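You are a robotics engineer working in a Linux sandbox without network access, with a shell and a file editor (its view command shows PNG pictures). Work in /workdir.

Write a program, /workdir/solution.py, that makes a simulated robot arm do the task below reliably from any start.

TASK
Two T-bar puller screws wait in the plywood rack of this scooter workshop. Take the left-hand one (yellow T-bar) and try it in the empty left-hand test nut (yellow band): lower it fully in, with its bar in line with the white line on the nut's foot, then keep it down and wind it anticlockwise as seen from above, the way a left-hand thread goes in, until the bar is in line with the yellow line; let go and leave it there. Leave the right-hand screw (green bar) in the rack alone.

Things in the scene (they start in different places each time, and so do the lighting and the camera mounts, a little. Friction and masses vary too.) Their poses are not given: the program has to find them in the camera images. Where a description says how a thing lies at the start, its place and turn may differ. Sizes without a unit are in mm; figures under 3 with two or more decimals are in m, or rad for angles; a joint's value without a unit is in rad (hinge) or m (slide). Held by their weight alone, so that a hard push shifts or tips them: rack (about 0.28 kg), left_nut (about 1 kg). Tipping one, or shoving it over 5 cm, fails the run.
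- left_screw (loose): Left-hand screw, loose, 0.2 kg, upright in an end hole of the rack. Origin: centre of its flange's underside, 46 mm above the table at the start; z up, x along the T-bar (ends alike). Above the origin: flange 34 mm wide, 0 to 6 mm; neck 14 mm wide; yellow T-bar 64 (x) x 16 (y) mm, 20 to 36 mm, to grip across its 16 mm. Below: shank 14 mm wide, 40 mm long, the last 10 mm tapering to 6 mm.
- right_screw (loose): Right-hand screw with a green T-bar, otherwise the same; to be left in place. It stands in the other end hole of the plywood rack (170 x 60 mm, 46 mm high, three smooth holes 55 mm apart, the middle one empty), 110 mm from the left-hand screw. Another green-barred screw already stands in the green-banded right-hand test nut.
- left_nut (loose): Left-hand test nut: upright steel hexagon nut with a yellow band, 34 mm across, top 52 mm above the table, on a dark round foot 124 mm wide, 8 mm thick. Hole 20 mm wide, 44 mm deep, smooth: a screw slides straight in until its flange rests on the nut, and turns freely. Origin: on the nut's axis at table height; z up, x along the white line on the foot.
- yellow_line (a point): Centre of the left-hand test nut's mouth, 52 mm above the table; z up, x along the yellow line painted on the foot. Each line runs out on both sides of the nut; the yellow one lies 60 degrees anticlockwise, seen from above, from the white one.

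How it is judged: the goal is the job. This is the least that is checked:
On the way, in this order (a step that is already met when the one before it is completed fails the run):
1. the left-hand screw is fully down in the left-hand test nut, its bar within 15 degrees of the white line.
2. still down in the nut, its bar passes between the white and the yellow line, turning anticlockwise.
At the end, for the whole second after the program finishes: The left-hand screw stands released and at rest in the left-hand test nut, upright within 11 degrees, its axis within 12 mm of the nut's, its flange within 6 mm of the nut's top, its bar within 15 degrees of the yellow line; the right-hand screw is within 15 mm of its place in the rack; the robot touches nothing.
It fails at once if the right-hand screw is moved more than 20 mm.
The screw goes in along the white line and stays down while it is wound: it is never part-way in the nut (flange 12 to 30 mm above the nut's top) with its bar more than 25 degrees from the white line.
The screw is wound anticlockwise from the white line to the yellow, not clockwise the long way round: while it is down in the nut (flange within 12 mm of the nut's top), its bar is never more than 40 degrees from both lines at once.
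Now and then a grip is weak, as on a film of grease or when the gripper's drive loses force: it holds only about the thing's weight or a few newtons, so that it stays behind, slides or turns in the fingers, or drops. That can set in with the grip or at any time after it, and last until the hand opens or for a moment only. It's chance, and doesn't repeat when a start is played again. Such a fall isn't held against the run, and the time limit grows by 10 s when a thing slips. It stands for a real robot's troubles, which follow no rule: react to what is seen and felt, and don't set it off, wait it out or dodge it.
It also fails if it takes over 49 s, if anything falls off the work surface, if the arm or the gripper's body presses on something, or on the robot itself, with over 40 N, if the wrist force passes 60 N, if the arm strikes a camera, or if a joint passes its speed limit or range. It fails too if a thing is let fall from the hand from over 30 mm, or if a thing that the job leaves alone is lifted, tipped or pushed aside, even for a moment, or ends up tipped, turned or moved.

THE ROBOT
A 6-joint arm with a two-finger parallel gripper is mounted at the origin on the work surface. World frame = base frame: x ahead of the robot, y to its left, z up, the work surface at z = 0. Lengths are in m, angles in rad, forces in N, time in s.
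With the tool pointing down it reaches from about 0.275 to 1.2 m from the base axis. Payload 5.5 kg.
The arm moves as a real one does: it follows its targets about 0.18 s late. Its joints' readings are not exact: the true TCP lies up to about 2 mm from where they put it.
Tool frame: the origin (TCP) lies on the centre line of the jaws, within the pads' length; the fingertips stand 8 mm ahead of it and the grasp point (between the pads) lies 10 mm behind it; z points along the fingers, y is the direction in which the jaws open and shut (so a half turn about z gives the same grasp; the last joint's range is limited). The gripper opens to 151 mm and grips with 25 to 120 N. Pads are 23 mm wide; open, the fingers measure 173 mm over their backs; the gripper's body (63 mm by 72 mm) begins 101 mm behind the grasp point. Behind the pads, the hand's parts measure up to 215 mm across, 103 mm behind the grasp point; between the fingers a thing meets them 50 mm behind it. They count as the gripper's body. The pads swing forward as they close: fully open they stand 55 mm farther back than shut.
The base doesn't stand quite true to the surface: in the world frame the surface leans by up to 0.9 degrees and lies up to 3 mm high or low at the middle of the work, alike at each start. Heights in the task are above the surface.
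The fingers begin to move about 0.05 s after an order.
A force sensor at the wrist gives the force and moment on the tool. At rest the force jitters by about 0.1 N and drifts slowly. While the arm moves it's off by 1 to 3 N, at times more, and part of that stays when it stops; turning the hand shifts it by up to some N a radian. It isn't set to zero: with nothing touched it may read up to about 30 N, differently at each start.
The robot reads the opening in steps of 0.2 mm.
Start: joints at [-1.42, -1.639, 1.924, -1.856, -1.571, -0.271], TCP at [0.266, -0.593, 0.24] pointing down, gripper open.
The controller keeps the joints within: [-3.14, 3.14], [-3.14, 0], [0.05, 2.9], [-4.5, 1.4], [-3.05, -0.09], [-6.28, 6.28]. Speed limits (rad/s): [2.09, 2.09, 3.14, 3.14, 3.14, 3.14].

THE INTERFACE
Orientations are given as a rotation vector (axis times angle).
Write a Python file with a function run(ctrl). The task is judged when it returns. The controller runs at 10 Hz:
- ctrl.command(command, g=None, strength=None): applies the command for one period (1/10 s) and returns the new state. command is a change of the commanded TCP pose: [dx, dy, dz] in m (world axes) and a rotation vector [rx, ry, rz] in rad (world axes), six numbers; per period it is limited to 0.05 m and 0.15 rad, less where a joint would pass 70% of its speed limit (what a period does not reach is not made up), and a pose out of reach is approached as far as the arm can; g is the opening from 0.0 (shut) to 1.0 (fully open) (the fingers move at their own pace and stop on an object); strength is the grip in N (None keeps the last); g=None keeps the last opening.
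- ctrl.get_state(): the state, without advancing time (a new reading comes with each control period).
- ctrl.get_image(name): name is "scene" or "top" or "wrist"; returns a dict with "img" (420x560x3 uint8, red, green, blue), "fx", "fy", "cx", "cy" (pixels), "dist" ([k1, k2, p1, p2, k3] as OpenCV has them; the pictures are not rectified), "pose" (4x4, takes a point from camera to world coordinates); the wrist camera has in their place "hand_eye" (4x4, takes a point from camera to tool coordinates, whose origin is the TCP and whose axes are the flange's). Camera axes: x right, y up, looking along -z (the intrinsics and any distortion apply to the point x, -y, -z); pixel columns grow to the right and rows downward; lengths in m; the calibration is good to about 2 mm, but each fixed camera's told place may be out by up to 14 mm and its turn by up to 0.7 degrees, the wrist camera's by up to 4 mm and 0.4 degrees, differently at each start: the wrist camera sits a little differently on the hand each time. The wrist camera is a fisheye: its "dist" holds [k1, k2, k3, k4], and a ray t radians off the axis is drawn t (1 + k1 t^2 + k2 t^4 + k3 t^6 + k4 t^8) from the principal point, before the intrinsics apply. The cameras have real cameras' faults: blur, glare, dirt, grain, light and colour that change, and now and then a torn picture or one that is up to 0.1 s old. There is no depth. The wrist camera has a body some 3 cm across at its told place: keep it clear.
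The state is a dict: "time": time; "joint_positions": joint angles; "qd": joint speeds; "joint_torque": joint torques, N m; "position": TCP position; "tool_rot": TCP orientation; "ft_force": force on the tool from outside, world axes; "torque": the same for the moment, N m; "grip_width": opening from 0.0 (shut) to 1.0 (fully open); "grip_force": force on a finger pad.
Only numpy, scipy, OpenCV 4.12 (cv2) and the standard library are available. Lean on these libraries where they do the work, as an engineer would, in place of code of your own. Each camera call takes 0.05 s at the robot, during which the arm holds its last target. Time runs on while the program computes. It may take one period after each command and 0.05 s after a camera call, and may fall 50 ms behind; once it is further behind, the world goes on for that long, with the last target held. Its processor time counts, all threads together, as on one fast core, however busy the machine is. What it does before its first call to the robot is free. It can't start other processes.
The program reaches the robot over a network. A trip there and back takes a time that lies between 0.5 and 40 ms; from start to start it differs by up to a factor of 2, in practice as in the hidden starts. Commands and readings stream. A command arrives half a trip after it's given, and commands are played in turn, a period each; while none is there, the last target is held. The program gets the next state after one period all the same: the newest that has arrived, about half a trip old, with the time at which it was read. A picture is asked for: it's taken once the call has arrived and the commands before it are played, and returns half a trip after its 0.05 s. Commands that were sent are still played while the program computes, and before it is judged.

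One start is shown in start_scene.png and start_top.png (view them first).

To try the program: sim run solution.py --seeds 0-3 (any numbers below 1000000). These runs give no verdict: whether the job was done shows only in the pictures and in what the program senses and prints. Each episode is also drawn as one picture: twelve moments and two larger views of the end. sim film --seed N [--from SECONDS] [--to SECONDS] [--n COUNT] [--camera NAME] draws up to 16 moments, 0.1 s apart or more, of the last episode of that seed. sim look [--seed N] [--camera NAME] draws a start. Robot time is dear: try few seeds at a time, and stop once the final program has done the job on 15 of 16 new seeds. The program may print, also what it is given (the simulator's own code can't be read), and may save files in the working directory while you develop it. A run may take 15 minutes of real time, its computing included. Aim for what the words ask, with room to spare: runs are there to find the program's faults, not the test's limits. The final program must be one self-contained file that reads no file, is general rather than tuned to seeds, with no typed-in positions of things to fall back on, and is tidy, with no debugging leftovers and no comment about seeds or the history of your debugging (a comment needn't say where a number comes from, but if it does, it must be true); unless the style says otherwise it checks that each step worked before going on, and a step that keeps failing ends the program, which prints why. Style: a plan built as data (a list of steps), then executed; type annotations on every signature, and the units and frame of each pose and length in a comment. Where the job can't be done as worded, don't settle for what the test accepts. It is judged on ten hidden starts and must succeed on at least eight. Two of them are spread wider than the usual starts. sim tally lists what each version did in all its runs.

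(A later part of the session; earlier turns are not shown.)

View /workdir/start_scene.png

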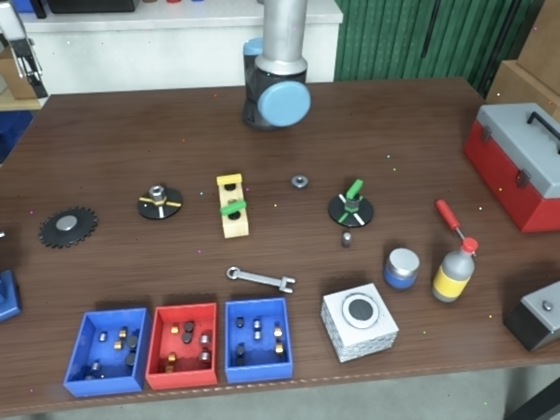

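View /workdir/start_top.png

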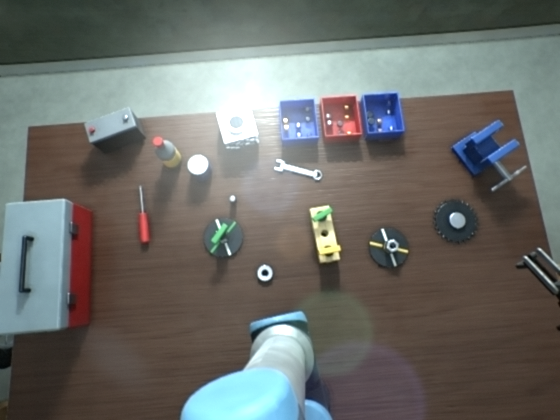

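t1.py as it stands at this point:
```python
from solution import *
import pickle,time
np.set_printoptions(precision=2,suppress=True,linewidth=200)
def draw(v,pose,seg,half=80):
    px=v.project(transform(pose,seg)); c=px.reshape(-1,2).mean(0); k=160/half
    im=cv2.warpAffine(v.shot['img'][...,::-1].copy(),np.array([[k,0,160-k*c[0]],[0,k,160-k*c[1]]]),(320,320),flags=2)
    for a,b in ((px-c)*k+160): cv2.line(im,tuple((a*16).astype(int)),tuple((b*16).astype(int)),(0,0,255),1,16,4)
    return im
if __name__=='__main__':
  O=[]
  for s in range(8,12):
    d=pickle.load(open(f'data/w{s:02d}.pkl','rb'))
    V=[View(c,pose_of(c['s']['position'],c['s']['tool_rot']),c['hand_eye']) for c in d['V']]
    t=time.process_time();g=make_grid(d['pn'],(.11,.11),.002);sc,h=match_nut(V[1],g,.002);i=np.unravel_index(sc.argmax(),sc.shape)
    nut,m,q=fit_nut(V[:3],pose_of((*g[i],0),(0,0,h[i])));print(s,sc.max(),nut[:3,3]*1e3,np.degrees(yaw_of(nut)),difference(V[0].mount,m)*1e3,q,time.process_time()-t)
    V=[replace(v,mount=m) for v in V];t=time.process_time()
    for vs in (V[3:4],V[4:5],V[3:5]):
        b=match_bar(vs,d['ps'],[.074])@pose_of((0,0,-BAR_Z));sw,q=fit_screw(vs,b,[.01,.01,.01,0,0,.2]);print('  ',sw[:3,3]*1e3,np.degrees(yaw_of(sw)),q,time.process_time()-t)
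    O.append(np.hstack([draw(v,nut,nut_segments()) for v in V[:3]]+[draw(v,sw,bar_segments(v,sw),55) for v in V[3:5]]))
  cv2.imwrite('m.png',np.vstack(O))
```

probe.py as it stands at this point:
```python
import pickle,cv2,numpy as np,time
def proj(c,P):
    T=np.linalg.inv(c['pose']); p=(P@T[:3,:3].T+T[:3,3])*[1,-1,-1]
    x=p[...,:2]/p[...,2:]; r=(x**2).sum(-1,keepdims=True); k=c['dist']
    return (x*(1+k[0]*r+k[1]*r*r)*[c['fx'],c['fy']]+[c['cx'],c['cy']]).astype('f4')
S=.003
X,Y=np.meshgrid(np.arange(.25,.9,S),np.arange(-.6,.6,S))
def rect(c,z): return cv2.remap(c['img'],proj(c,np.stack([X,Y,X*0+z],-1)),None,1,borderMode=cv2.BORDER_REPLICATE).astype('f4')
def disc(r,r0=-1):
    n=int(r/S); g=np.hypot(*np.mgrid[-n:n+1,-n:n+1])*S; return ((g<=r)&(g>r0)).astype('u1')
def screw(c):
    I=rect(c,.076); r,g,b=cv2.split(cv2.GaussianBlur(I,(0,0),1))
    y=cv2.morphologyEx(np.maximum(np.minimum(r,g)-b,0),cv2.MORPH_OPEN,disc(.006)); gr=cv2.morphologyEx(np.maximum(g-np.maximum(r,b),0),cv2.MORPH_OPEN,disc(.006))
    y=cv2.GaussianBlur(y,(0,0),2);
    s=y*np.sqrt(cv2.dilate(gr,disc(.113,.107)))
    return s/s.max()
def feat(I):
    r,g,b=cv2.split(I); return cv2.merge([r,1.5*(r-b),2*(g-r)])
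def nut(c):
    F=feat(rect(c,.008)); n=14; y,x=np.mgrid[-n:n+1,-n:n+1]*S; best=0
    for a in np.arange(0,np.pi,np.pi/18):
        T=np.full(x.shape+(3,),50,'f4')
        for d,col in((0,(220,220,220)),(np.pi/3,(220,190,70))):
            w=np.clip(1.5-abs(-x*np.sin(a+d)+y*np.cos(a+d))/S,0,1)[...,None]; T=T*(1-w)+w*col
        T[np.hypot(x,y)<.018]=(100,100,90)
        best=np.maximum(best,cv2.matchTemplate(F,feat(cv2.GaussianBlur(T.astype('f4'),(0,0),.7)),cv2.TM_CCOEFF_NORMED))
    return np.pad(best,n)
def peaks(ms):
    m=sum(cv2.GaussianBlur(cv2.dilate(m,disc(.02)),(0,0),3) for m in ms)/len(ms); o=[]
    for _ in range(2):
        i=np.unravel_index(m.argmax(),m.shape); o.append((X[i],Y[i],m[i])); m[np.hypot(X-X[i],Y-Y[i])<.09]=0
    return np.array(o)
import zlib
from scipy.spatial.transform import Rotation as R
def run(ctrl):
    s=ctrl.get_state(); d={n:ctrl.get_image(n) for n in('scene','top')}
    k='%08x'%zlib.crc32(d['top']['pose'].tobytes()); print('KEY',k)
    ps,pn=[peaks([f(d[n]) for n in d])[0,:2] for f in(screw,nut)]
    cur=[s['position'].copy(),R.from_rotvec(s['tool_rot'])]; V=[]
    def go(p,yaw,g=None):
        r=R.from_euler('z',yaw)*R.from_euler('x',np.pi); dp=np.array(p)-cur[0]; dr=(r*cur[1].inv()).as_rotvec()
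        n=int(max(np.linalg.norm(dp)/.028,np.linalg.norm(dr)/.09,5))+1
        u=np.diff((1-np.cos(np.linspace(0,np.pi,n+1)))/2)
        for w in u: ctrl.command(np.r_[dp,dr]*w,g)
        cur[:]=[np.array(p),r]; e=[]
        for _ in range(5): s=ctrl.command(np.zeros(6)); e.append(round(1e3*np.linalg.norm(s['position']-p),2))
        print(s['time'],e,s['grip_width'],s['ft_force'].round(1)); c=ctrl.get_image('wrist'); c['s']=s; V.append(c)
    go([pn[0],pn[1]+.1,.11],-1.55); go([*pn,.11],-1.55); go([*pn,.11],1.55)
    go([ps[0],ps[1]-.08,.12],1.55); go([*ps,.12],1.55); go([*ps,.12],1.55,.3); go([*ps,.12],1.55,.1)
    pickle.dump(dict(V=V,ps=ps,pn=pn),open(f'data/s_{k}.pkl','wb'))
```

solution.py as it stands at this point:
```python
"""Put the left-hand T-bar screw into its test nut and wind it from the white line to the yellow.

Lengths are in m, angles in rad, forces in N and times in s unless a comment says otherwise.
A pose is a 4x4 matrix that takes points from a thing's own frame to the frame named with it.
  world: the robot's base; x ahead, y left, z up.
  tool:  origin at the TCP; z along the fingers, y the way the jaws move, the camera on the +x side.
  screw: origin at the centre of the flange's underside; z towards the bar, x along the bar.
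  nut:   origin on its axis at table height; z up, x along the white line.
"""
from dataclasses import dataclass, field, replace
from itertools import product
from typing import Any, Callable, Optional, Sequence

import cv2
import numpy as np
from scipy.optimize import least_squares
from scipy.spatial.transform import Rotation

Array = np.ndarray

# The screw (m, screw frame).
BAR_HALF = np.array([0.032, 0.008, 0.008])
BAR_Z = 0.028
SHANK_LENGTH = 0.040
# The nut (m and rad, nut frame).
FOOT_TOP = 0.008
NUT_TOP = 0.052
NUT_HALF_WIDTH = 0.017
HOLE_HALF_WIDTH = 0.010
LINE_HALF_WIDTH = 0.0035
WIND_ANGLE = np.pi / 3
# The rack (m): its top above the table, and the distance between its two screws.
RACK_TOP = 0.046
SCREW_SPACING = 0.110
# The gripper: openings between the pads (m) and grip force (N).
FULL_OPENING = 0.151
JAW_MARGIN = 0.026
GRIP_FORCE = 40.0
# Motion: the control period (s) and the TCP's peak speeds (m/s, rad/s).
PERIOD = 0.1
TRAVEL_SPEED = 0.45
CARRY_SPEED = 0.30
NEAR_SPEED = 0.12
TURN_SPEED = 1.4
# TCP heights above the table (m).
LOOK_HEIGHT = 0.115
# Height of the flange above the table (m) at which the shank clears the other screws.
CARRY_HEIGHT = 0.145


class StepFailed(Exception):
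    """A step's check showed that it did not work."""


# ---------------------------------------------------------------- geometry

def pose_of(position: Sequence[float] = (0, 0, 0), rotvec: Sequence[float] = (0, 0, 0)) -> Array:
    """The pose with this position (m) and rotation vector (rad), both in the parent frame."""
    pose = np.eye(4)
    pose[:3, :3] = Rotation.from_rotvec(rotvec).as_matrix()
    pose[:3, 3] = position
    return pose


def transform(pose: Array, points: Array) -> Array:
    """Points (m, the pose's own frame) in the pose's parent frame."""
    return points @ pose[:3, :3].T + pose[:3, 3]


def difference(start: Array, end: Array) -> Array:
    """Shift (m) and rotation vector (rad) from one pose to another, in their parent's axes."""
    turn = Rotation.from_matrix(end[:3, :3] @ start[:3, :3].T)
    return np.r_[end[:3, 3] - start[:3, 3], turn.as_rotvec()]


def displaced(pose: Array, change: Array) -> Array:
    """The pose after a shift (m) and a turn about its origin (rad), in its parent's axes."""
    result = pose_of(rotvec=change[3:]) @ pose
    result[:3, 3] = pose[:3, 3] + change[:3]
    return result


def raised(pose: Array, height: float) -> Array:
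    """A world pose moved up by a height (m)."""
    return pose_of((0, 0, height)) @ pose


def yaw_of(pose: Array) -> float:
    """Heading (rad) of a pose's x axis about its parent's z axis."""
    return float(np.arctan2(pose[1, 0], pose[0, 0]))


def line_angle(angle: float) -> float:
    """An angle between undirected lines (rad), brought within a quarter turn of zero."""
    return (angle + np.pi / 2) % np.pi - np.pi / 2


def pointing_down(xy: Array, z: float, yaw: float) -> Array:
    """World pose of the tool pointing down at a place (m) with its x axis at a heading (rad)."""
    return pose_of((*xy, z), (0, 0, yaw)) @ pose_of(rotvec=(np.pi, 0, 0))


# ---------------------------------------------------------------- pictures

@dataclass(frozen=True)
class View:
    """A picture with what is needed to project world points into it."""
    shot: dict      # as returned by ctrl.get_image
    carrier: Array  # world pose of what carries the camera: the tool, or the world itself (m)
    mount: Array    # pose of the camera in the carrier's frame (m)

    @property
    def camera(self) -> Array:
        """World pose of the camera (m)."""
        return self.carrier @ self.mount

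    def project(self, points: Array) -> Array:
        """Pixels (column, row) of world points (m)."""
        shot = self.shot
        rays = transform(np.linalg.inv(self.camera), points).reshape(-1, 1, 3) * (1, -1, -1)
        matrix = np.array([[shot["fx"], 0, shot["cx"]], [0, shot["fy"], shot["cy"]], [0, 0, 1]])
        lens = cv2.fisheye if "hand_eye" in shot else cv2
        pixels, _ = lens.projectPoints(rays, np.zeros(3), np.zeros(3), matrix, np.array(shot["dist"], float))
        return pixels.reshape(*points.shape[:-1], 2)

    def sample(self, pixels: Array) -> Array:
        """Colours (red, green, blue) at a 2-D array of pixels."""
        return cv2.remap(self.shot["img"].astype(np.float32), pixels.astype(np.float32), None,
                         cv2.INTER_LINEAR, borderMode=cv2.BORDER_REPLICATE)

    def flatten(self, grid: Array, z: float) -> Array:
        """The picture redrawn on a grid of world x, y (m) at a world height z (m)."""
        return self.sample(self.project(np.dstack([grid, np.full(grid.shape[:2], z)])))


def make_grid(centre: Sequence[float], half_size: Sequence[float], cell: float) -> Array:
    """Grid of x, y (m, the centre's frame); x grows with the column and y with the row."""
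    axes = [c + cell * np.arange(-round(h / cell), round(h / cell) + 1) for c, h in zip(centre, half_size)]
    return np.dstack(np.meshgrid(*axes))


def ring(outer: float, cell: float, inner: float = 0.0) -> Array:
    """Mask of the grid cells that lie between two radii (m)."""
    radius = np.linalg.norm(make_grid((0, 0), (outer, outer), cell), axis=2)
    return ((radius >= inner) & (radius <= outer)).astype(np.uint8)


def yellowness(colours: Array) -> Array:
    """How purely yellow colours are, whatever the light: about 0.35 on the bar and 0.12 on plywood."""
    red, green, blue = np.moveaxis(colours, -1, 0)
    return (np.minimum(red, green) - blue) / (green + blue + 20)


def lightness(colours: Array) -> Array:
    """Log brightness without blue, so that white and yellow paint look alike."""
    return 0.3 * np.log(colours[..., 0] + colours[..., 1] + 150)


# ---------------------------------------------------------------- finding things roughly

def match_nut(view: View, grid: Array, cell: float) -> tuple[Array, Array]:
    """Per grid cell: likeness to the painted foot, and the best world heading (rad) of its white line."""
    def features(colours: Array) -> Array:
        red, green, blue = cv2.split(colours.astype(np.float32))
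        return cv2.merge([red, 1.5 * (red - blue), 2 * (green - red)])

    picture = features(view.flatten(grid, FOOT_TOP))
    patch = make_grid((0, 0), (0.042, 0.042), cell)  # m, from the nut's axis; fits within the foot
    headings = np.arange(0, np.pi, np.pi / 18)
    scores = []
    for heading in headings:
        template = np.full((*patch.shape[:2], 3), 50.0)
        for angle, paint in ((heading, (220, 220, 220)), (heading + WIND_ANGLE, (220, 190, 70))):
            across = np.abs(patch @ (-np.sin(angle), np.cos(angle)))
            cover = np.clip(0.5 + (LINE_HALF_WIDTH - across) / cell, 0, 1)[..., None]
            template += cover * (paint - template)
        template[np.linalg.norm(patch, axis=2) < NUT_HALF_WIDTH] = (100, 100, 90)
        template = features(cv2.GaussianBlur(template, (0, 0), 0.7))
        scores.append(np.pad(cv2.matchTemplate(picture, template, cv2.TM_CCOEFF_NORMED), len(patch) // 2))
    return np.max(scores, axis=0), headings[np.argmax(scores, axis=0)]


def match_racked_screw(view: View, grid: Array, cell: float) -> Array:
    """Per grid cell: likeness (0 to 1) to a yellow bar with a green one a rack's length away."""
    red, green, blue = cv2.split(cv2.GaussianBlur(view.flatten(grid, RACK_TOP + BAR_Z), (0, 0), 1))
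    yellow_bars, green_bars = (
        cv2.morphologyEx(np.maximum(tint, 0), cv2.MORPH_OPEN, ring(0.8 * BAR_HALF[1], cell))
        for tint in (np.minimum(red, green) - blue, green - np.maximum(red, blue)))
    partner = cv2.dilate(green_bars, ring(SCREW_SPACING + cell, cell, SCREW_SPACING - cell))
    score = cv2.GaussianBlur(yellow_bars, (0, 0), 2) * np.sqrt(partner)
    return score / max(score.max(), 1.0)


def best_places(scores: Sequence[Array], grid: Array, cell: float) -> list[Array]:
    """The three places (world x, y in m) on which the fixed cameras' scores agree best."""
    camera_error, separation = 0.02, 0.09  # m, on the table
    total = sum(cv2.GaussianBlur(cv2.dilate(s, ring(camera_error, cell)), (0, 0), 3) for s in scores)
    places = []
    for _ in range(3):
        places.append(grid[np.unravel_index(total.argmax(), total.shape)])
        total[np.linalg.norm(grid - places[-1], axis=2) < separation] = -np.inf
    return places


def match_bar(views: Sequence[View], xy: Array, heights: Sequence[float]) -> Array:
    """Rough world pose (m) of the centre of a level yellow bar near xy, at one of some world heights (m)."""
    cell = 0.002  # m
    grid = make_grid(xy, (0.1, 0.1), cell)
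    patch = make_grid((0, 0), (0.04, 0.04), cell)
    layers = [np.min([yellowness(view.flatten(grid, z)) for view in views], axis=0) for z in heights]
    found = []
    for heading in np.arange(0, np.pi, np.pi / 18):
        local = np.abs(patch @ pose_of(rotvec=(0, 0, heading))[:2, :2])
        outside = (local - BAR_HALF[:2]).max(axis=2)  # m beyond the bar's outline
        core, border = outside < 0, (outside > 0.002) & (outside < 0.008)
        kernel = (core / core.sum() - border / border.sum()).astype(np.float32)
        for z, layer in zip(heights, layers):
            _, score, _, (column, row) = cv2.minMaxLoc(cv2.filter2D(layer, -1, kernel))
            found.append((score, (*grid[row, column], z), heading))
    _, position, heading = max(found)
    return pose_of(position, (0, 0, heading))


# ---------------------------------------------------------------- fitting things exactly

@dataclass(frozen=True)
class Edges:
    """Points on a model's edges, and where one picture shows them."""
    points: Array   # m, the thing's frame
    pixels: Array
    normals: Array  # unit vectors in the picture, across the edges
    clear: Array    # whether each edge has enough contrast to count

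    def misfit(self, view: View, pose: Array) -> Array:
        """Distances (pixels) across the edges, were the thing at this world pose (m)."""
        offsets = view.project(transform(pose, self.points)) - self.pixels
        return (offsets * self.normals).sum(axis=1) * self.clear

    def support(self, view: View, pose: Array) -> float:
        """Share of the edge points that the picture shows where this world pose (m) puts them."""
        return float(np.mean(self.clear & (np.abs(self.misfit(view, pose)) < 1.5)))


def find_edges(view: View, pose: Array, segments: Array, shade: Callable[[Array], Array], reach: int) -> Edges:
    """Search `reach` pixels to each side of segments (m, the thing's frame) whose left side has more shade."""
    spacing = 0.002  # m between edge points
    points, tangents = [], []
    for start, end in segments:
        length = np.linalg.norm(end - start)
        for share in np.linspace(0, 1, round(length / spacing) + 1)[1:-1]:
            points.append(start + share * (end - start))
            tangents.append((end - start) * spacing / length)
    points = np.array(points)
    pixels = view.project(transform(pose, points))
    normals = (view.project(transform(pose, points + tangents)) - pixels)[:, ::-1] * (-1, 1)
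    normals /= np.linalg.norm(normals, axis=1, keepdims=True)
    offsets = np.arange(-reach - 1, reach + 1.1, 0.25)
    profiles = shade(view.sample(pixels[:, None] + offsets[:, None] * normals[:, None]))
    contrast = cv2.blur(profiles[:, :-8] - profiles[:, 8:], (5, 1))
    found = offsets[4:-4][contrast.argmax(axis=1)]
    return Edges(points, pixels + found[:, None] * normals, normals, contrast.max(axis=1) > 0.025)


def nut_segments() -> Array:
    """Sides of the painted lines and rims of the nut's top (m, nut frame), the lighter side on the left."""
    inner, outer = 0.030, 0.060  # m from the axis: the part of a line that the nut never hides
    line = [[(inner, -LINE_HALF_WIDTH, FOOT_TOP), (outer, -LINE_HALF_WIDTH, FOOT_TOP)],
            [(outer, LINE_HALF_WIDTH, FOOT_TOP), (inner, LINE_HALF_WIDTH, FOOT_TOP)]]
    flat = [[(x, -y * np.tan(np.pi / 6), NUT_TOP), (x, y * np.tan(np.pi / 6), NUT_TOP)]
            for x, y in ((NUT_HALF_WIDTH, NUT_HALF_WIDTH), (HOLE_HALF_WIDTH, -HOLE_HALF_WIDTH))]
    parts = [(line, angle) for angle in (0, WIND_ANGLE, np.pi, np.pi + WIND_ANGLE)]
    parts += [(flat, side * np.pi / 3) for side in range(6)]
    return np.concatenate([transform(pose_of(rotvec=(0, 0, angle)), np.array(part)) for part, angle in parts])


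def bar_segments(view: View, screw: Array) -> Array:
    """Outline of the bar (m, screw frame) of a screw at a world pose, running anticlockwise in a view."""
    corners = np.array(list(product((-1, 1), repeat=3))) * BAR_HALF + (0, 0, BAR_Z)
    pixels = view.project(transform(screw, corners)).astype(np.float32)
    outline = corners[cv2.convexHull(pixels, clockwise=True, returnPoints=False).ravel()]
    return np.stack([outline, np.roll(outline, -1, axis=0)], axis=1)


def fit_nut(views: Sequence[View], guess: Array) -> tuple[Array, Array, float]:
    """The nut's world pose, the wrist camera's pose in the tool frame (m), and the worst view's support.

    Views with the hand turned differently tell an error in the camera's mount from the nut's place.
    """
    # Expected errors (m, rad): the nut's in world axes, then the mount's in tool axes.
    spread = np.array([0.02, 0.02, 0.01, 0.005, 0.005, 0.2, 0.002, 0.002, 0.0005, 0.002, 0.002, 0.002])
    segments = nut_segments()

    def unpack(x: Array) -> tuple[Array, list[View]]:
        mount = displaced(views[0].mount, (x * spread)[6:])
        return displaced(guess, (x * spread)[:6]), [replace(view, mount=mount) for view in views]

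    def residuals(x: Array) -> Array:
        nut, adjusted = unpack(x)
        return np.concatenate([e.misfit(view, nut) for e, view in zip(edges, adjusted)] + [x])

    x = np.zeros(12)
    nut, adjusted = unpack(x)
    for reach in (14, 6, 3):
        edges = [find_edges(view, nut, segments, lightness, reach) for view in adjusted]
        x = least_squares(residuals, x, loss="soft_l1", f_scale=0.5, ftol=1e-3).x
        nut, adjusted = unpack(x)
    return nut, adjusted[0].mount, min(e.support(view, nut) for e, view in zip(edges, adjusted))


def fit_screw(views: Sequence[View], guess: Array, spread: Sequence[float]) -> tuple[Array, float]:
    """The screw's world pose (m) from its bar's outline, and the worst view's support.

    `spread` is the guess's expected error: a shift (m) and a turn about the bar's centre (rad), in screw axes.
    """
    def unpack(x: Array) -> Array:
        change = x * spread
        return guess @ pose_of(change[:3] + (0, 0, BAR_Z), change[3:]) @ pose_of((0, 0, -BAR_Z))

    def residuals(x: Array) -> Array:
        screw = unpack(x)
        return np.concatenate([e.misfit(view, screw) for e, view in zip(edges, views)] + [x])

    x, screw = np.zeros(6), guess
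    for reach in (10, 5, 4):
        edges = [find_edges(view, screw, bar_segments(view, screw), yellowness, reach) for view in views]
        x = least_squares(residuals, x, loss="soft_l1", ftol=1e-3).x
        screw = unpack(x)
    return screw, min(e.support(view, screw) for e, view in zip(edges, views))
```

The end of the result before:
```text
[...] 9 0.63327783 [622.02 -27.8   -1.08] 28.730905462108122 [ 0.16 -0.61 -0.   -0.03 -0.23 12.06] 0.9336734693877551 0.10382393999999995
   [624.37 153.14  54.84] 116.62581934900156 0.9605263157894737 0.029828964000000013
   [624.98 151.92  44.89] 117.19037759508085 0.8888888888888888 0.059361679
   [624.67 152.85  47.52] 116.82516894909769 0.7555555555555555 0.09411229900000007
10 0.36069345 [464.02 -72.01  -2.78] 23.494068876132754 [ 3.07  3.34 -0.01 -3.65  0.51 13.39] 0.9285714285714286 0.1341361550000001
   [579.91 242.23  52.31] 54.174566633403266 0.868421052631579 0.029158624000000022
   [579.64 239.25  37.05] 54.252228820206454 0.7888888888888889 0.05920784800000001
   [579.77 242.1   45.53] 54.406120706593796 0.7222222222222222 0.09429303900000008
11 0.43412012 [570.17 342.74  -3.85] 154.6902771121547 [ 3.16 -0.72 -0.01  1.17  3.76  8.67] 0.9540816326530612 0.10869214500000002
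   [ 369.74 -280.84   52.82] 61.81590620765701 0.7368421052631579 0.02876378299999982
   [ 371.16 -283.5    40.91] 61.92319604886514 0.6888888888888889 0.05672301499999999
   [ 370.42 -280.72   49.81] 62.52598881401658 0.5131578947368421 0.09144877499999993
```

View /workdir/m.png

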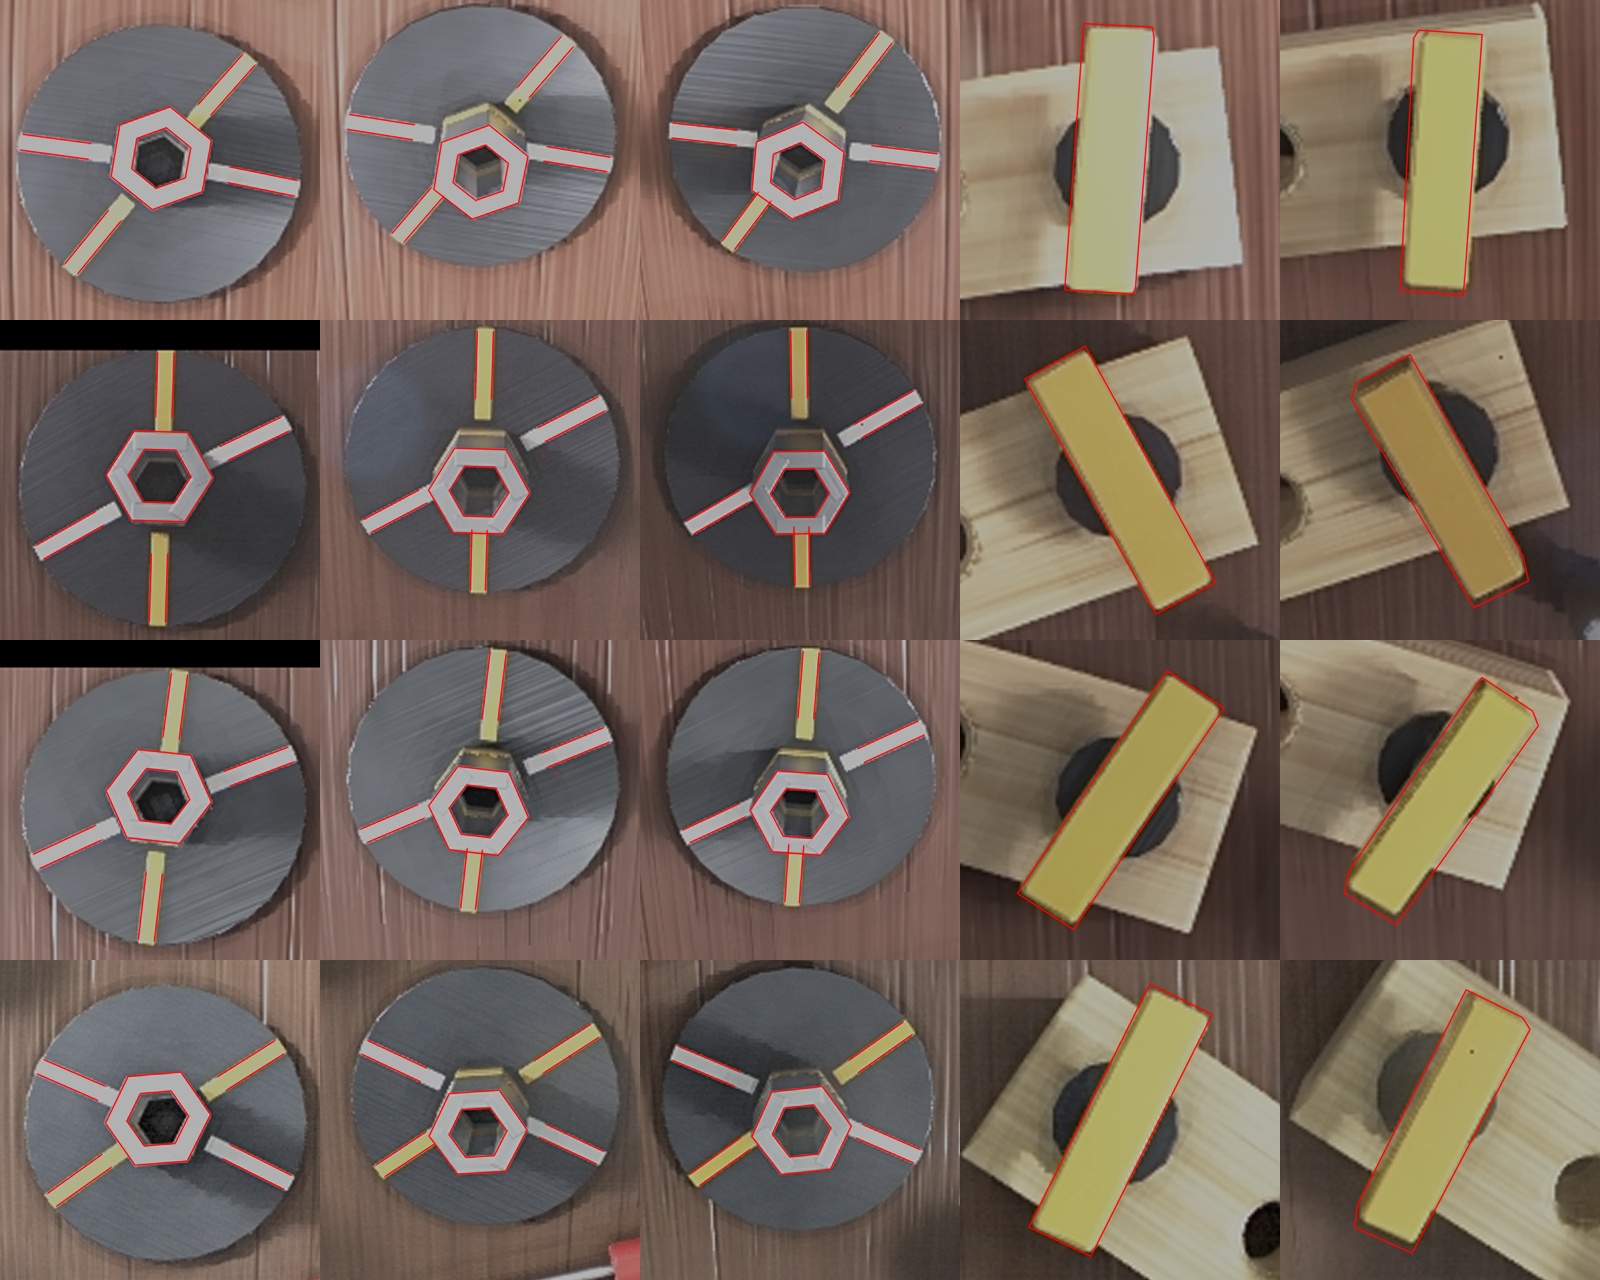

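```bash
cd /workdir; sed -i 's/0.0005, 0.002, 0.002, 0.002\])/0.0005, 0.003, 0.003, 0.007])/; s/^LOOK_HEIGHT = 0.115/LOOK_HEIGHT = 0.145/' solution.py; cp solution.py part1.py; cat > part2.py <<'E'


# ---------------------------------------------------------------- the robot

class Robot:
    """Straight, guarded tool moves, the gripper and the cameras."""

    def __init__(self, ctrl: Any) -> None:
        self.ctrl = ctrl
        self.state = ctrl.get_state()
        self.target = self.pose                  # commanded world pose of the tool (m)
        self.mount: Optional[Array] = None       # calibrated pose of the wrist camera, tool frame (m)
        self.held_width: Optional[float] = None  # opening (m) that the jaws keep while they hold the screw

    @property
    def pose(self) -> Array:
        """Measured world pose of the tool (m)."""
        return pose_of(self.state["position"], self.state["tool_rot"])

    @property
    def force(self) -> Array:
        """Wrist force reading (N, world axes), offset included."""
        return np.array(self.state["ft_force"])

    @property
    def opening(self) -> float:
        """Distance between the pads (m)."""
        return self.state["grip_width"] * FULL_OPENING

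    def tick(self, target: Array) -> None:
        """Command a world pose of the tool (m) for one period."""
        self.state = self.ctrl.command(difference(self.target, target))
        self.target = target
        if self.held_width is not None and self.opening < self.held_width - 0.005:
            self.held_width = None
            raise StepFailed("the screw slipped out of the fingers")

    def settle(self) -> None:
        """Wait until the arm has come to rest."""
        for _ in range(10):
            self.tick(self.target)
            if np.abs(self.state["qd"]).max() < 0.008:
                return

    def move(self, goal: Array, speed: float, max_force: float = 20.0, settle: bool = True) -> None:
        """Move the tool to a world pose (m) at a peak speed (m/s); back off if the force changes too much (N)."""
        start, change, rest = self.target, difference(self.target, goal), self.force
        duration = np.pi / 2 * max(np.linalg.norm(change[:3]) / speed, np.linalg.norm(change[3:]) / TURN_SPEED)
        count = int(duration / PERIOD) + 2
        for share in (1 - np.cos(np.linspace(0, np.pi, count + 1)[1:])) / 2:
            before = self.pose
            self.tick(displaced(start, share * change))
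            if np.linalg.norm(self.force - rest) > max_force:
                self.tick(before)
                raise StepFailed("the hand met something on its way")
        if settle:
            self.settle()

    def set_jaws(self, opening: float) -> None:
        """Order an opening (m) without waiting for it."""
        self.held_width = None
        self.state = self.ctrl.command(np.zeros(6), opening / FULL_OPENING, GRIP_FORCE)

    def move_jaws(self, opening: float) -> None:
        """Order an opening (m) and wait until the fingers stop."""
        self.set_jaws(opening)
        self.tick(self.target)
        for _ in range(25):
            before = self.opening
            self.tick(self.target)
            if abs(self.opening - before) < 0.0003:
                return

    def fixed_views(self) -> list[View]:
        """Pictures from the two fixed cameras."""
        shots = [self.ctrl.get_image(name) for name in ("top", "scene")]
        return [View(shot, np.eye(4), np.array(shot["pose"])) for shot in shots]

    def wrist_view(self) -> View:
        """A picture from the wrist camera; the arm has to be at rest."""
        shot = self.ctrl.get_image("wrist")
        return View(shot, self.pose, np.array(shot["hand_eye"]) if self.mount is None else self.mount)

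    def look_from(self, pose: Array) -> View:
        """A wrist picture taken with the tool at a world pose (m)."""
        self.move(pose, TRAVEL_SPEED)
        return self.wrist_view()


@dataclass
class Job:
    """What the steps have found out so far."""
    robot: Robot
    nut_places: list[Array] = field(default_factory=list)    # likely world x, y (m), best first
    screw_places: list[Array] = field(default_factory=list)  # likewise
    nut: Optional[Array] = None    # world pose of the nut (m)
    screw: Optional[Array] = None  # world pose of the screw when it last stood free (m)
    grasp: Optional[Array] = None  # pose of the tool in the screw frame (m)

    def tool_at_nut(self, gap: float, turn: float = 0.0) -> Array:
        mouth = transform(self.nut, np.array([0, 0, NUT_TOP]))
        return raised(pose_of(mouth, (0, 0, yaw_of(self.nut) + turn)), gap) @ self.grasp


def camera_over(xy: Array, yaw: float) -> Array:
    return pointing_down(xy, LOOK_HEIGHT, yaw) @ pose_of((-0.07, 0, 0))


def survey(job: Job) -> None:
    cell = 0.003
    grid = make_grid((0.575, 0), (0.325, 0.6), cell)
    views = job.robot.fixed_views()
    job.nut_places = best_places([match_nut(view, grid, cell)[0] for view in views], grid, cell)
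    job.screw_places = best_places([match_racked_screw(view, grid, cell) for view in views], grid, cell)


def measure_nut(job: Job) -> None:
    robot, cell = job.robot, 0.002
    first = robot.look_from(pointing_down(job.nut_places[0], LOOK_HEIGHT, -1.3))
    grid = make_grid(job.nut_places[0], (0.09, 0.09), cell)
    score, headings = match_nut(first, grid, cell)
    best = np.unravel_index(score.argmax(), score.shape)
    xy = grid[best]
    views = [first, robot.look_from(camera_over(xy, 0.0)), robot.look_from(pointing_down(xy, LOOK_HEIGHT, 1.3))]
    nut, mount, support = fit_nut(views, pose_of((*xy, 0), (0, 0, headings[best])))
    if support < 0.75:
        raise StepFailed("nut")
    job.nut, robot.mount = nut, mount


def measure_screw(job: Job) -> None:
    robot = job.robot
    yaw = yaw_of(robot.target)
    first = robot.look_from(camera_over(job.screw_places[0], yaw))
    bar = match_bar([first], job.screw_places[0], [RACK_TOP + BAR_Z])
    yaw += line_angle(yaw_of(bar) - yaw)
    second = robot.look_from(pointing_down(bar[:2, 3], 0.115, yaw))
    job.screw, support = fit_screw([first, second], pose_of((*bar[:2, 3], job.nut[2, 3] + RACK_TOP), (0, 0, yaw)), (.01, .01, .003, 0, 0, .2))
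    if support < 0.4:
        raise StepFailed("screw")


def grip(job: Job) -> None:
    robot = job.robot
    job.grasp = pose_of((0, 0, 0.022), (np.pi, 0, 0))
    robot.move_jaws(0.016 + JAW_MARGIN)
    robot.move(job.screw @ job.grasp, NEAR_SPEED, 8.0)
    robot.wrist_view()
    robot.move_jaws(0)
    robot.held_width = robot.opening
    robot.wrist_view()
    if np.cos(yaw_of(job.nut) - yaw_of(job.screw)) < 0:
        job.nut = job.nut @ pose_of(rotvec=(0, 0, np.pi))


def lift(job: Job) -> None:
    job.robot.move(raised(job.robot.target, CARRY_HEIGHT - RACK_TOP), NEAR_SPEED)
    job.robot.wrist_view()


def carry(job: Job) -> None:
    job.robot.move(job.tool_at_nut(CARRY_HEIGHT - NUT_TOP), CARRY_SPEED, settle=False)
    job.robot.move(job.tool_at_nut(SHANK_LENGTH + 0.015), NEAR_SPEED)
    job.robot.wrist_view()


def insert(job: Job) -> None:
    robot = job.robot
    rest, gap = robot.force, SHANK_LENGTH + 0.015
    while gap > -0.008:
        gap -= 0.004 if gap > 0.006 else 0.001
        robot.tick(job.tool_at_nut(gap))
        if (robot.force - rest)[2] > 4:
            break
    job.gap = robot.pose[2, 3] - job.tool_at_nut(0)[2, 3]
    print("gap", job.gap, robot.force - rest)
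    robot.tick(job.tool_at_nut(job.gap + 0.0005))
    robot.settle()
    robot.wrist_view()


def wind(job: Job) -> None:
    job.robot.move(job.tool_at_nut(job.gap + 0.0005, WIND_ANGLE), NEAR_SPEED)


def release(job: Job) -> None:
    job.robot.move_jaws(0.06)
    job.robot.set_jaws(FULL_OPENING)
    job.robot.move(raised(job.robot.target, 0.05), NEAR_SPEED)
    view = job.robot.wrist_view()
    screw, support = fit_screw([view], job.nut @ pose_of((0, 0, NUT_TOP), (0, 0, WIND_ANGLE)), (.005, .005, .0001, 0, 0, .2))
    print("FINAL", (np.linalg.inv(job.nut) @ screw)[:3, 3] * 1e3, np.degrees(line_angle(yaw_of(screw) - yaw_of(job.nut))), support)


def run(ctrl: Any) -> None:
    cv2.setNumThreads(1)
    job = Job(Robot(ctrl))
    for step in (survey, measure_nut, measure_screw, grip, lift, carry, insert, wind, release):
        try:
            step(job)
        except StepFailed as failure:
            print(step.__name__, failure)
            job.robot.settle(); job.robot.move_jaws(FULL_OPENING); job.robot.wrist_view(); job.robot.fixed_views()
            return
        print(step.__name__, round(job.robot.state["time"], 1), end="; ")
E
cat > harness.py <<'E'

# ---- recording harness
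import pickle as _pk, zlib as _z
np.set_printoptions(precision=1,suppress=True,linewidth=200)
_run=run; _fn=fit_nut; _fs=fit_screw; _FITS=[]
def fit_nut(v,g):
    r=_fn(v,g); print('[nut',r[0][:3,3]*1e3,round(np.degrees(yaw_of(r[0])),1),difference(np.array(v[0].shot['hand_eye']),r[1])*1e3,round(r[2],2),']'); return r
def fit_screw(v,g,*a,**k):
    r=_fs(v,g,*a,**k); print('[screw',r[0][:3,3]*1e3,Rotation.from_matrix(r[0][:3,:3]).as_euler('xyz',degrees=True),round(r[1],2),']'); _FITS.append(([(w.shot,w.carrier,w.mount) for w in v],g,r[0])); return r
class _Rec:
    def __init__(s,c): s.c=c; s.S=[]; s.I=[]
    def get_state(s): return s.c.get_state()
    def command(s,d,g=None,strength=None):
        g=_inject(s,g)
        st=s.c.command(d,g,strength); s.S.append(dict(st,cmd=d,g=g)); return st
    def get_image(s,n):
        i=s.c.get_image(n); s.I.append(dict(i,name=n,s=s.c.get_state())); return i
def _inject(s,g): return g
def run(ctrl):
    r=_Rec(ctrl)
    try: _run(r)
    finally:
        k='%08x'%_z.crc32(r.I[0]['pose'].tobytes()); print('KEY',k); _pk.dump(dict(S=r.S,I=r.I,F=_FITS),open(f'data/s_{k}.pkl','wb'))
E
cat > go.sh <<'E'
cat part1.py part2.py > solution.py; cat solution.py harness.py $2 > dev.py
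sim run dev.py --seeds $1 > o.txt; cat o.txt >> all.txt; grep -v -e KEY -e printed: o.txt
python3 - <<'P'
import re,os
for s,k in re.findall(r'seed (\d+):.*?KEY (\w+)',open('o.txt').read(),re.S): os.rename(f'data/s_{k}.pkl',f'data/r{int(s)}.pkl')
P
E
bash go.sh 0-3
```

```text
seed 0: ran (9.88 s, 0.62 s of it while the program computed)
  peaks (forces smoothed over 0.04 s; joint_speed as a share of its limit): {'wrist_N': 1.01, 'joint_speed': 0.42}
    survey 0.0; [nut [569.7 -43.4   8.5] 169.3 [ 0.4 -0.3  0.   0.7 -0.2 -0.9] 0.04 ]
    measure_nut nut
seed 1: ran (25.77 s, 0.6 s of it while the program computed)
  peaks (forces smoothed over 0.04 s; joint_speed as a share of its limit): {'wrist_N': 47.91, 'joint_speed': 0.51}
    survey 0.0; [nut [627.2 223.4  -1.5] 173.7 [ 1.1  3.5 -0.  -2.9  4.5 14.7] 0.96 ]
    measure_nut 8.7; [screw [557.4   7.2  52.8] [ 0.   0.  80.3] 0.82 ]
    measure_screw 11.5; grip 14.0; lift 15.9; carry 18.8; gap 0.007323220813279532 [-7.8  0.4 39.7]
    insert 20.7; wind 22.6; [screw [626.4 222.   50.6] [ 0.3  0.2 53.4] 0.69 ]
    FINAL [-1.  -1.5 52. ] 59.76089434158762 0.6888888888888889
seed 2: ran (24.82 s, 0.64 s of it while the program computed)
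  peaks (forces smoothed over 0.04 s; joint_speed as a share of its limit): {'wrist_N': 14.03, 'joint_speed': 0.42}
    survey 0.0; [nut [481.4 -90.1  -1.2] 149.5 [ 1.9 -0.  -0.   0.8  5.   7.6] 0.98 ]
    measure_nut 7.5; [screw [ 633.8 -302.2   44.2] [ 0.   0.  97.3] 0.49 ]
    measure_screw 10.5; grip 13.2; lift 15.0; carry 17.6; gap 0.0008791164473724994 [-0.4  0.6  7.4]
    insert 19.8; wind 21.6; [screw [482.3 -89.7  50.8] [   0.    -0.2 -151.4] 0.7 ]
    FINAL [-0.5 -0.6 52. ] 59.08056905270232 0.7
seed 3: ran (26.67 s, 0.64 s of it while the program computed)
  peaks (forces smoothed over 0.04 s; joint_speed as a share of its limit): {'wrist_N': 24.5, 'joint_speed': 0.47}
    survey 0.0; [nut [543.4 286.9  -0.4] 156.5 [-0.8  1.  -0.  -2.6  4.9 13.9] 0.97 ]
    measure_nut 8.9; [screw [496.1  13.5  47. ] [  0.    0.  102.4] 0.63 ]
    measure_screw 12.1; grip 14.8; lift 16.6; carry 19.3; gap 0.0006440796326901144 [-3.1 -0.7 18.6]
    insert 21.6; wind 23.5; [screw [543.6 287.3  51.6] [  -0.2   -0.2 -143.4] 0.66 ]
    FINAL [ 0.2 -0.4 52. ] 60.13904582756067 0.6555555555555556
seed 0 drawn, picture: /workdir/pics/film_29_0.png
seed 1 drawn, picture: /workdir/pics/film_29_1.png
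seed 2 drawn, picture: /workdir/pics/film_29_2.png
seed 3 drawn, picture: /workdir/pics/film_29_3.png
4 run
```

```bash
cd /workdir; cat > ld.py <<'E'
from t1 import *
def load(s): return pickle.load(open(f'data/r{s}.pkl','rb'))
def wv(d): return [View(c,pose_of(c['s']['position'],c['s']['tool_rot']),c['hand_eye']) for c in d['I'] if c['name']=='wrist']
def trace(s,a,b):
    for x in load(s)['S']:
        if a<=x['time']<=b: print(round(x['time'],2),x['position']*1e3,x['ft_force'],x['torque'],round(x['grip_width']*151,1),round(x['grip_force'],1))
E
python3 - <<'E'
from ld import *
trace(1,12.8,16);trace(1,19.8,20.9);print();trace(3,20.7,22)
O=[np.hstack([v.shot['img'][...,::-1] for v in wv(load(0))[:3]])]
for s in(1,2,3):
    d=load(s);vs,g,r=d['F'][0];vs=[View(*v) for v in vs]
    O.append(np.hstack([cv2.resize(i,(280,280),interpolation=2) for i in [draw(v,r,bar_segments(v,r),55) for v in vs]+[v.shot['img'][140:300,195:355,::-1] for v in wv(d)[6:10]]]))
cv2.imwrite('m.png',np.vstack(O))
E
```

View /workdir/m.png

```text
12.86 [557.29   6.28 105.21] [ 0.8  -9.77 -5.94] [-0.15  0.04 -0.1 ] 42.0 0.0
12.96 [557.32   6.49  97.65] [ 1.24 -9.55 -5.58] [-0.14  0.05 -0.08] 42.0 0.0
13.06 [557.34   6.77  89.65] [ 0.59 -9.66 -6.42] [-0.14  0.05 -0.09] 42.0 0.0
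13.16 [557.29   7.02  82.66] [ 0.39 -9.83 -6.54] [-0.14  0.04 -0.09] 42.0 0.0
13.26 [557.23   7.19  78.05] [ 1.18 -9.35 -6.84] [-0.13  0.04 -0.09] 42.0 0.0
13.36 [557.31   7.23  75.96] [ 1.12 -9.86 -6.3 ] [-0.13  0.04 -0.09] 42.0 0.0
13.46 [557.36   7.24  75.19] [ 1.18 -9.83 -6.14] [-0.14  0.04 -0.09] 42.0 0.0
13.56 [557.37   7.27  74.91] [ 1.04 -9.7  -6.02] [-0.13  0.04 -0.08] 42.0 0.0
13.72 [557.41   7.23  74.82] [ 1.01 -9.67 -6.25] [-0.13  0.04 -0.09] 38.2 0.0
13.82 [557.42   7.25  74.82] [ 0.97 -9.66 -6.36] [-0.14  0.04 -0.09] 22.3 0.0
13.93 [557.85   7.11  75.24] [ 0.24 -9.38 -1.55] [-0.06  0.35 -0.08] 13.2 40.7
14.03 [557.83   7.11  75.23] [ 0.28 -9.73 -0.13] [-0.03  0.4  -0.08] 13.2 40.9
14.19 [557.83   7.11  75.24] [ 1.1  -9.81 -2.32] [-0.14 -0.03 -0.08] 13.2 40.7
14.29 [557.36   7.26  75.44] [ 0.67 -9.4  -8.84] [-0.13  0.08 -0.08] 12.9 40.2
14.39 [557.11   7.34  77.25] [ 0.71 -9.94 -8.98] [-0.15  0.06 -0.09] 12.9 40.2
14.49 [557.11   7.34  81.25] [ 0.81 -9.49 -9.17] [-0.14  0.04 -0.09] 12.9 40.2
14.59 [557.15   7.31  87.29] [ 0.92 -9.54 -9.32] [-0.15  0.05 -0.09] 12.9 40.2
14.69 [557.22   7.32  95.15] [  1.06 -10.14  -9.1 ] [-0.14  0.04 -0.09] 12.9 40.2
14.79 [557.21   7.32 104.36] [  1.43 -10.31  -8.79] [-0.14  0.06 -0.09] 12.9 40.2
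14.89 [557.29   7.3  114.64] [  1.2  -10.23  -8.64] [-0.14  0.06 -0.09] 12.9 40.2
14.99 [557.34   7.28 125.35] [  0.93 -10.02  -8.2 ] [-0.14  0.05 -0.09] 12.9 40.2
15.09 [557.41   7.24 136.08] [  0.87 -10.41  -7.91] [-0.13  0.04 -0.08] 12.9 40.2
15.19 [557.38   7.28 146.07] [  0.65 -10.13  -9.11] [-0.14  0.04 -0.1 ] 12.9 40.2
15.29 [557.42   7.24 155.11] [ 0.48 -9.63 -8.55] [-0.14  0.05 -0.09] 12.9 40.2
15.39 [557.38   7.26 162.49] [  1.09 -10.06  -7.95] [-0.14  0.05 -0.09] 12.9 40.2
15.49 [557.4    7.25 168.  ] [  0.92 -10.09  -8.13] [-0.14  0.04 -0.09] 12.9 40.2
15.59 [557.37   7.27 171.3 ] [ 0.61 -9.96 -8.56] [-0.14  0.05 -0.09] 12.9 40.2
15.69 [557.34   7.25 172.82] [ 0.93 -9.86 -8.76] [-0.15  0.05 -0.09] 12.9 40.2
15.79 [557.32   7.26 173.35] [ 0.87 -9.82 -8.72] [-0.14  0.05 -0.08] 12.9 40.2
15.89 [557.25   7.29 173.52] [ 0.58 -9.8  -8.98] [-0.14  0.05 -0.09] 12.9 40.2
19.82 [627.39 223.36  94.88] [  3.55 -12.13  -8.38] [-0.01  0.09 -0.17] 12.9 40.2
19.93 [627.38 223.36  90.88] [  3.15 -11.94  -8.94] [-0.02  0.08 -0.16] 12.9 40.2
20.02 [627.39 223.38  86.9 ] [  2.98 -11.67  -8.77] [-0.02  0.08 -0.16] 12.9 40.2
20.12 [627.38 223.35  82.92] [  2.83 -11.45  -8.27] [-0.02  0.07 -0.16] 12.9 40.2
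20.23 [628.16 223.47  79.86] [ -4.43 -11.68  31.21] [-0.34  3.36 -0.16] 12.9 45.5
20.32 [630.15 223.62  79.7 ] [ -7.04 -12.52  42.31] [-0.49  4.38 -0.17] 13.2 46.9
20.43 [629.82 223.61  80.16] [  6.83 -11.08   4.14] [ 0.11 -1.03 -0.15] 12.9 41.9
20.52 [628.61 223.44  80.34] [  4.71 -11.57  -2.18] [-0.   -0.42 -0.15] 12.9 41.0
20.62 [628.01 223.39  80.38] [  4.04 -12.2   -4.93] [-0.02 -0.23 -0.15] 12.9 40.7
20.73 [627.76 223.39  80.41] [  3.76 -12.21  -5.38] [-0.03 -0.16 -0.15] 12.9 40.6
20.89 [627.68 223.4   80.45] [  3.6  -12.09  -5.81] [-0.01 -0.1  -0.16] 12.9 40.5

20.71 [543.49 286.85  84.33] [ 6.13 -1.84 -1.4 ] [-0.   -0.07 -0.02] 13.7 39.9
20.81 [543.48 286.84  80.42] [ 6.59 -1.31 -1.82] [-0.01 -0.08 -0.02] 13.7 39.9
20.91 [543.44 286.85  77.55] [ 6.68 -1.31 -1.59] [-0.01 -0.08 -0.02] 13.7 39.9
21.01 [543.44 286.82  75.8 ] [ 6.57 -1.12 -1.51] [-0.01 -0.08 -0.02] 13.7 39.9
21.11 [543.51 286.82  74.59] [ 6.21 -1.19 -1.16] [-0.01 -0.07 -0.02] 13.7 40.0
21.21 [544.23 286.99  74.27] [ 3.29 -2.14 17.39] [-0.34  1.45 -0.02] 13.7 42.6
21.31 [544.99 287.17  74.19] [ 1.59 -2.36 25.89] [-0.45  2.06 -0.02] 13.7 43.7
21.41 [544.75 287.14  74.41] [ 8.03 -0.87  5.61] [ 0.21 -0.57 -0.02] 13.7 40.9
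21.51 [544.03 286.94  74.51] [ 6.87 -1.07  0.85] [ 0.03 -0.2  -0.02] 13.7 40.2
21.61 [543.64 286.85  74.56] [ 6.36 -1.43 -0.89] [ 0.   -0.11 -0.03] 13.7 40.0
21.78 [543.49 286.83  74.6 ] [ 6.46 -1.3  -1.32] [-0.01 -0.08 -0.02] 13.7 40.0
21.88 [543.48 286.85  74.6 ] [ 6.8  -1.1  -1.27] [-0.01 -0.07 -0.02] 13.7 40.0
21.98 [543.47 286.86  74.6 ] [ 6.47 -1.37 -1.54] [-0.01 -0.08 -0.03] 13.7 40.0
```

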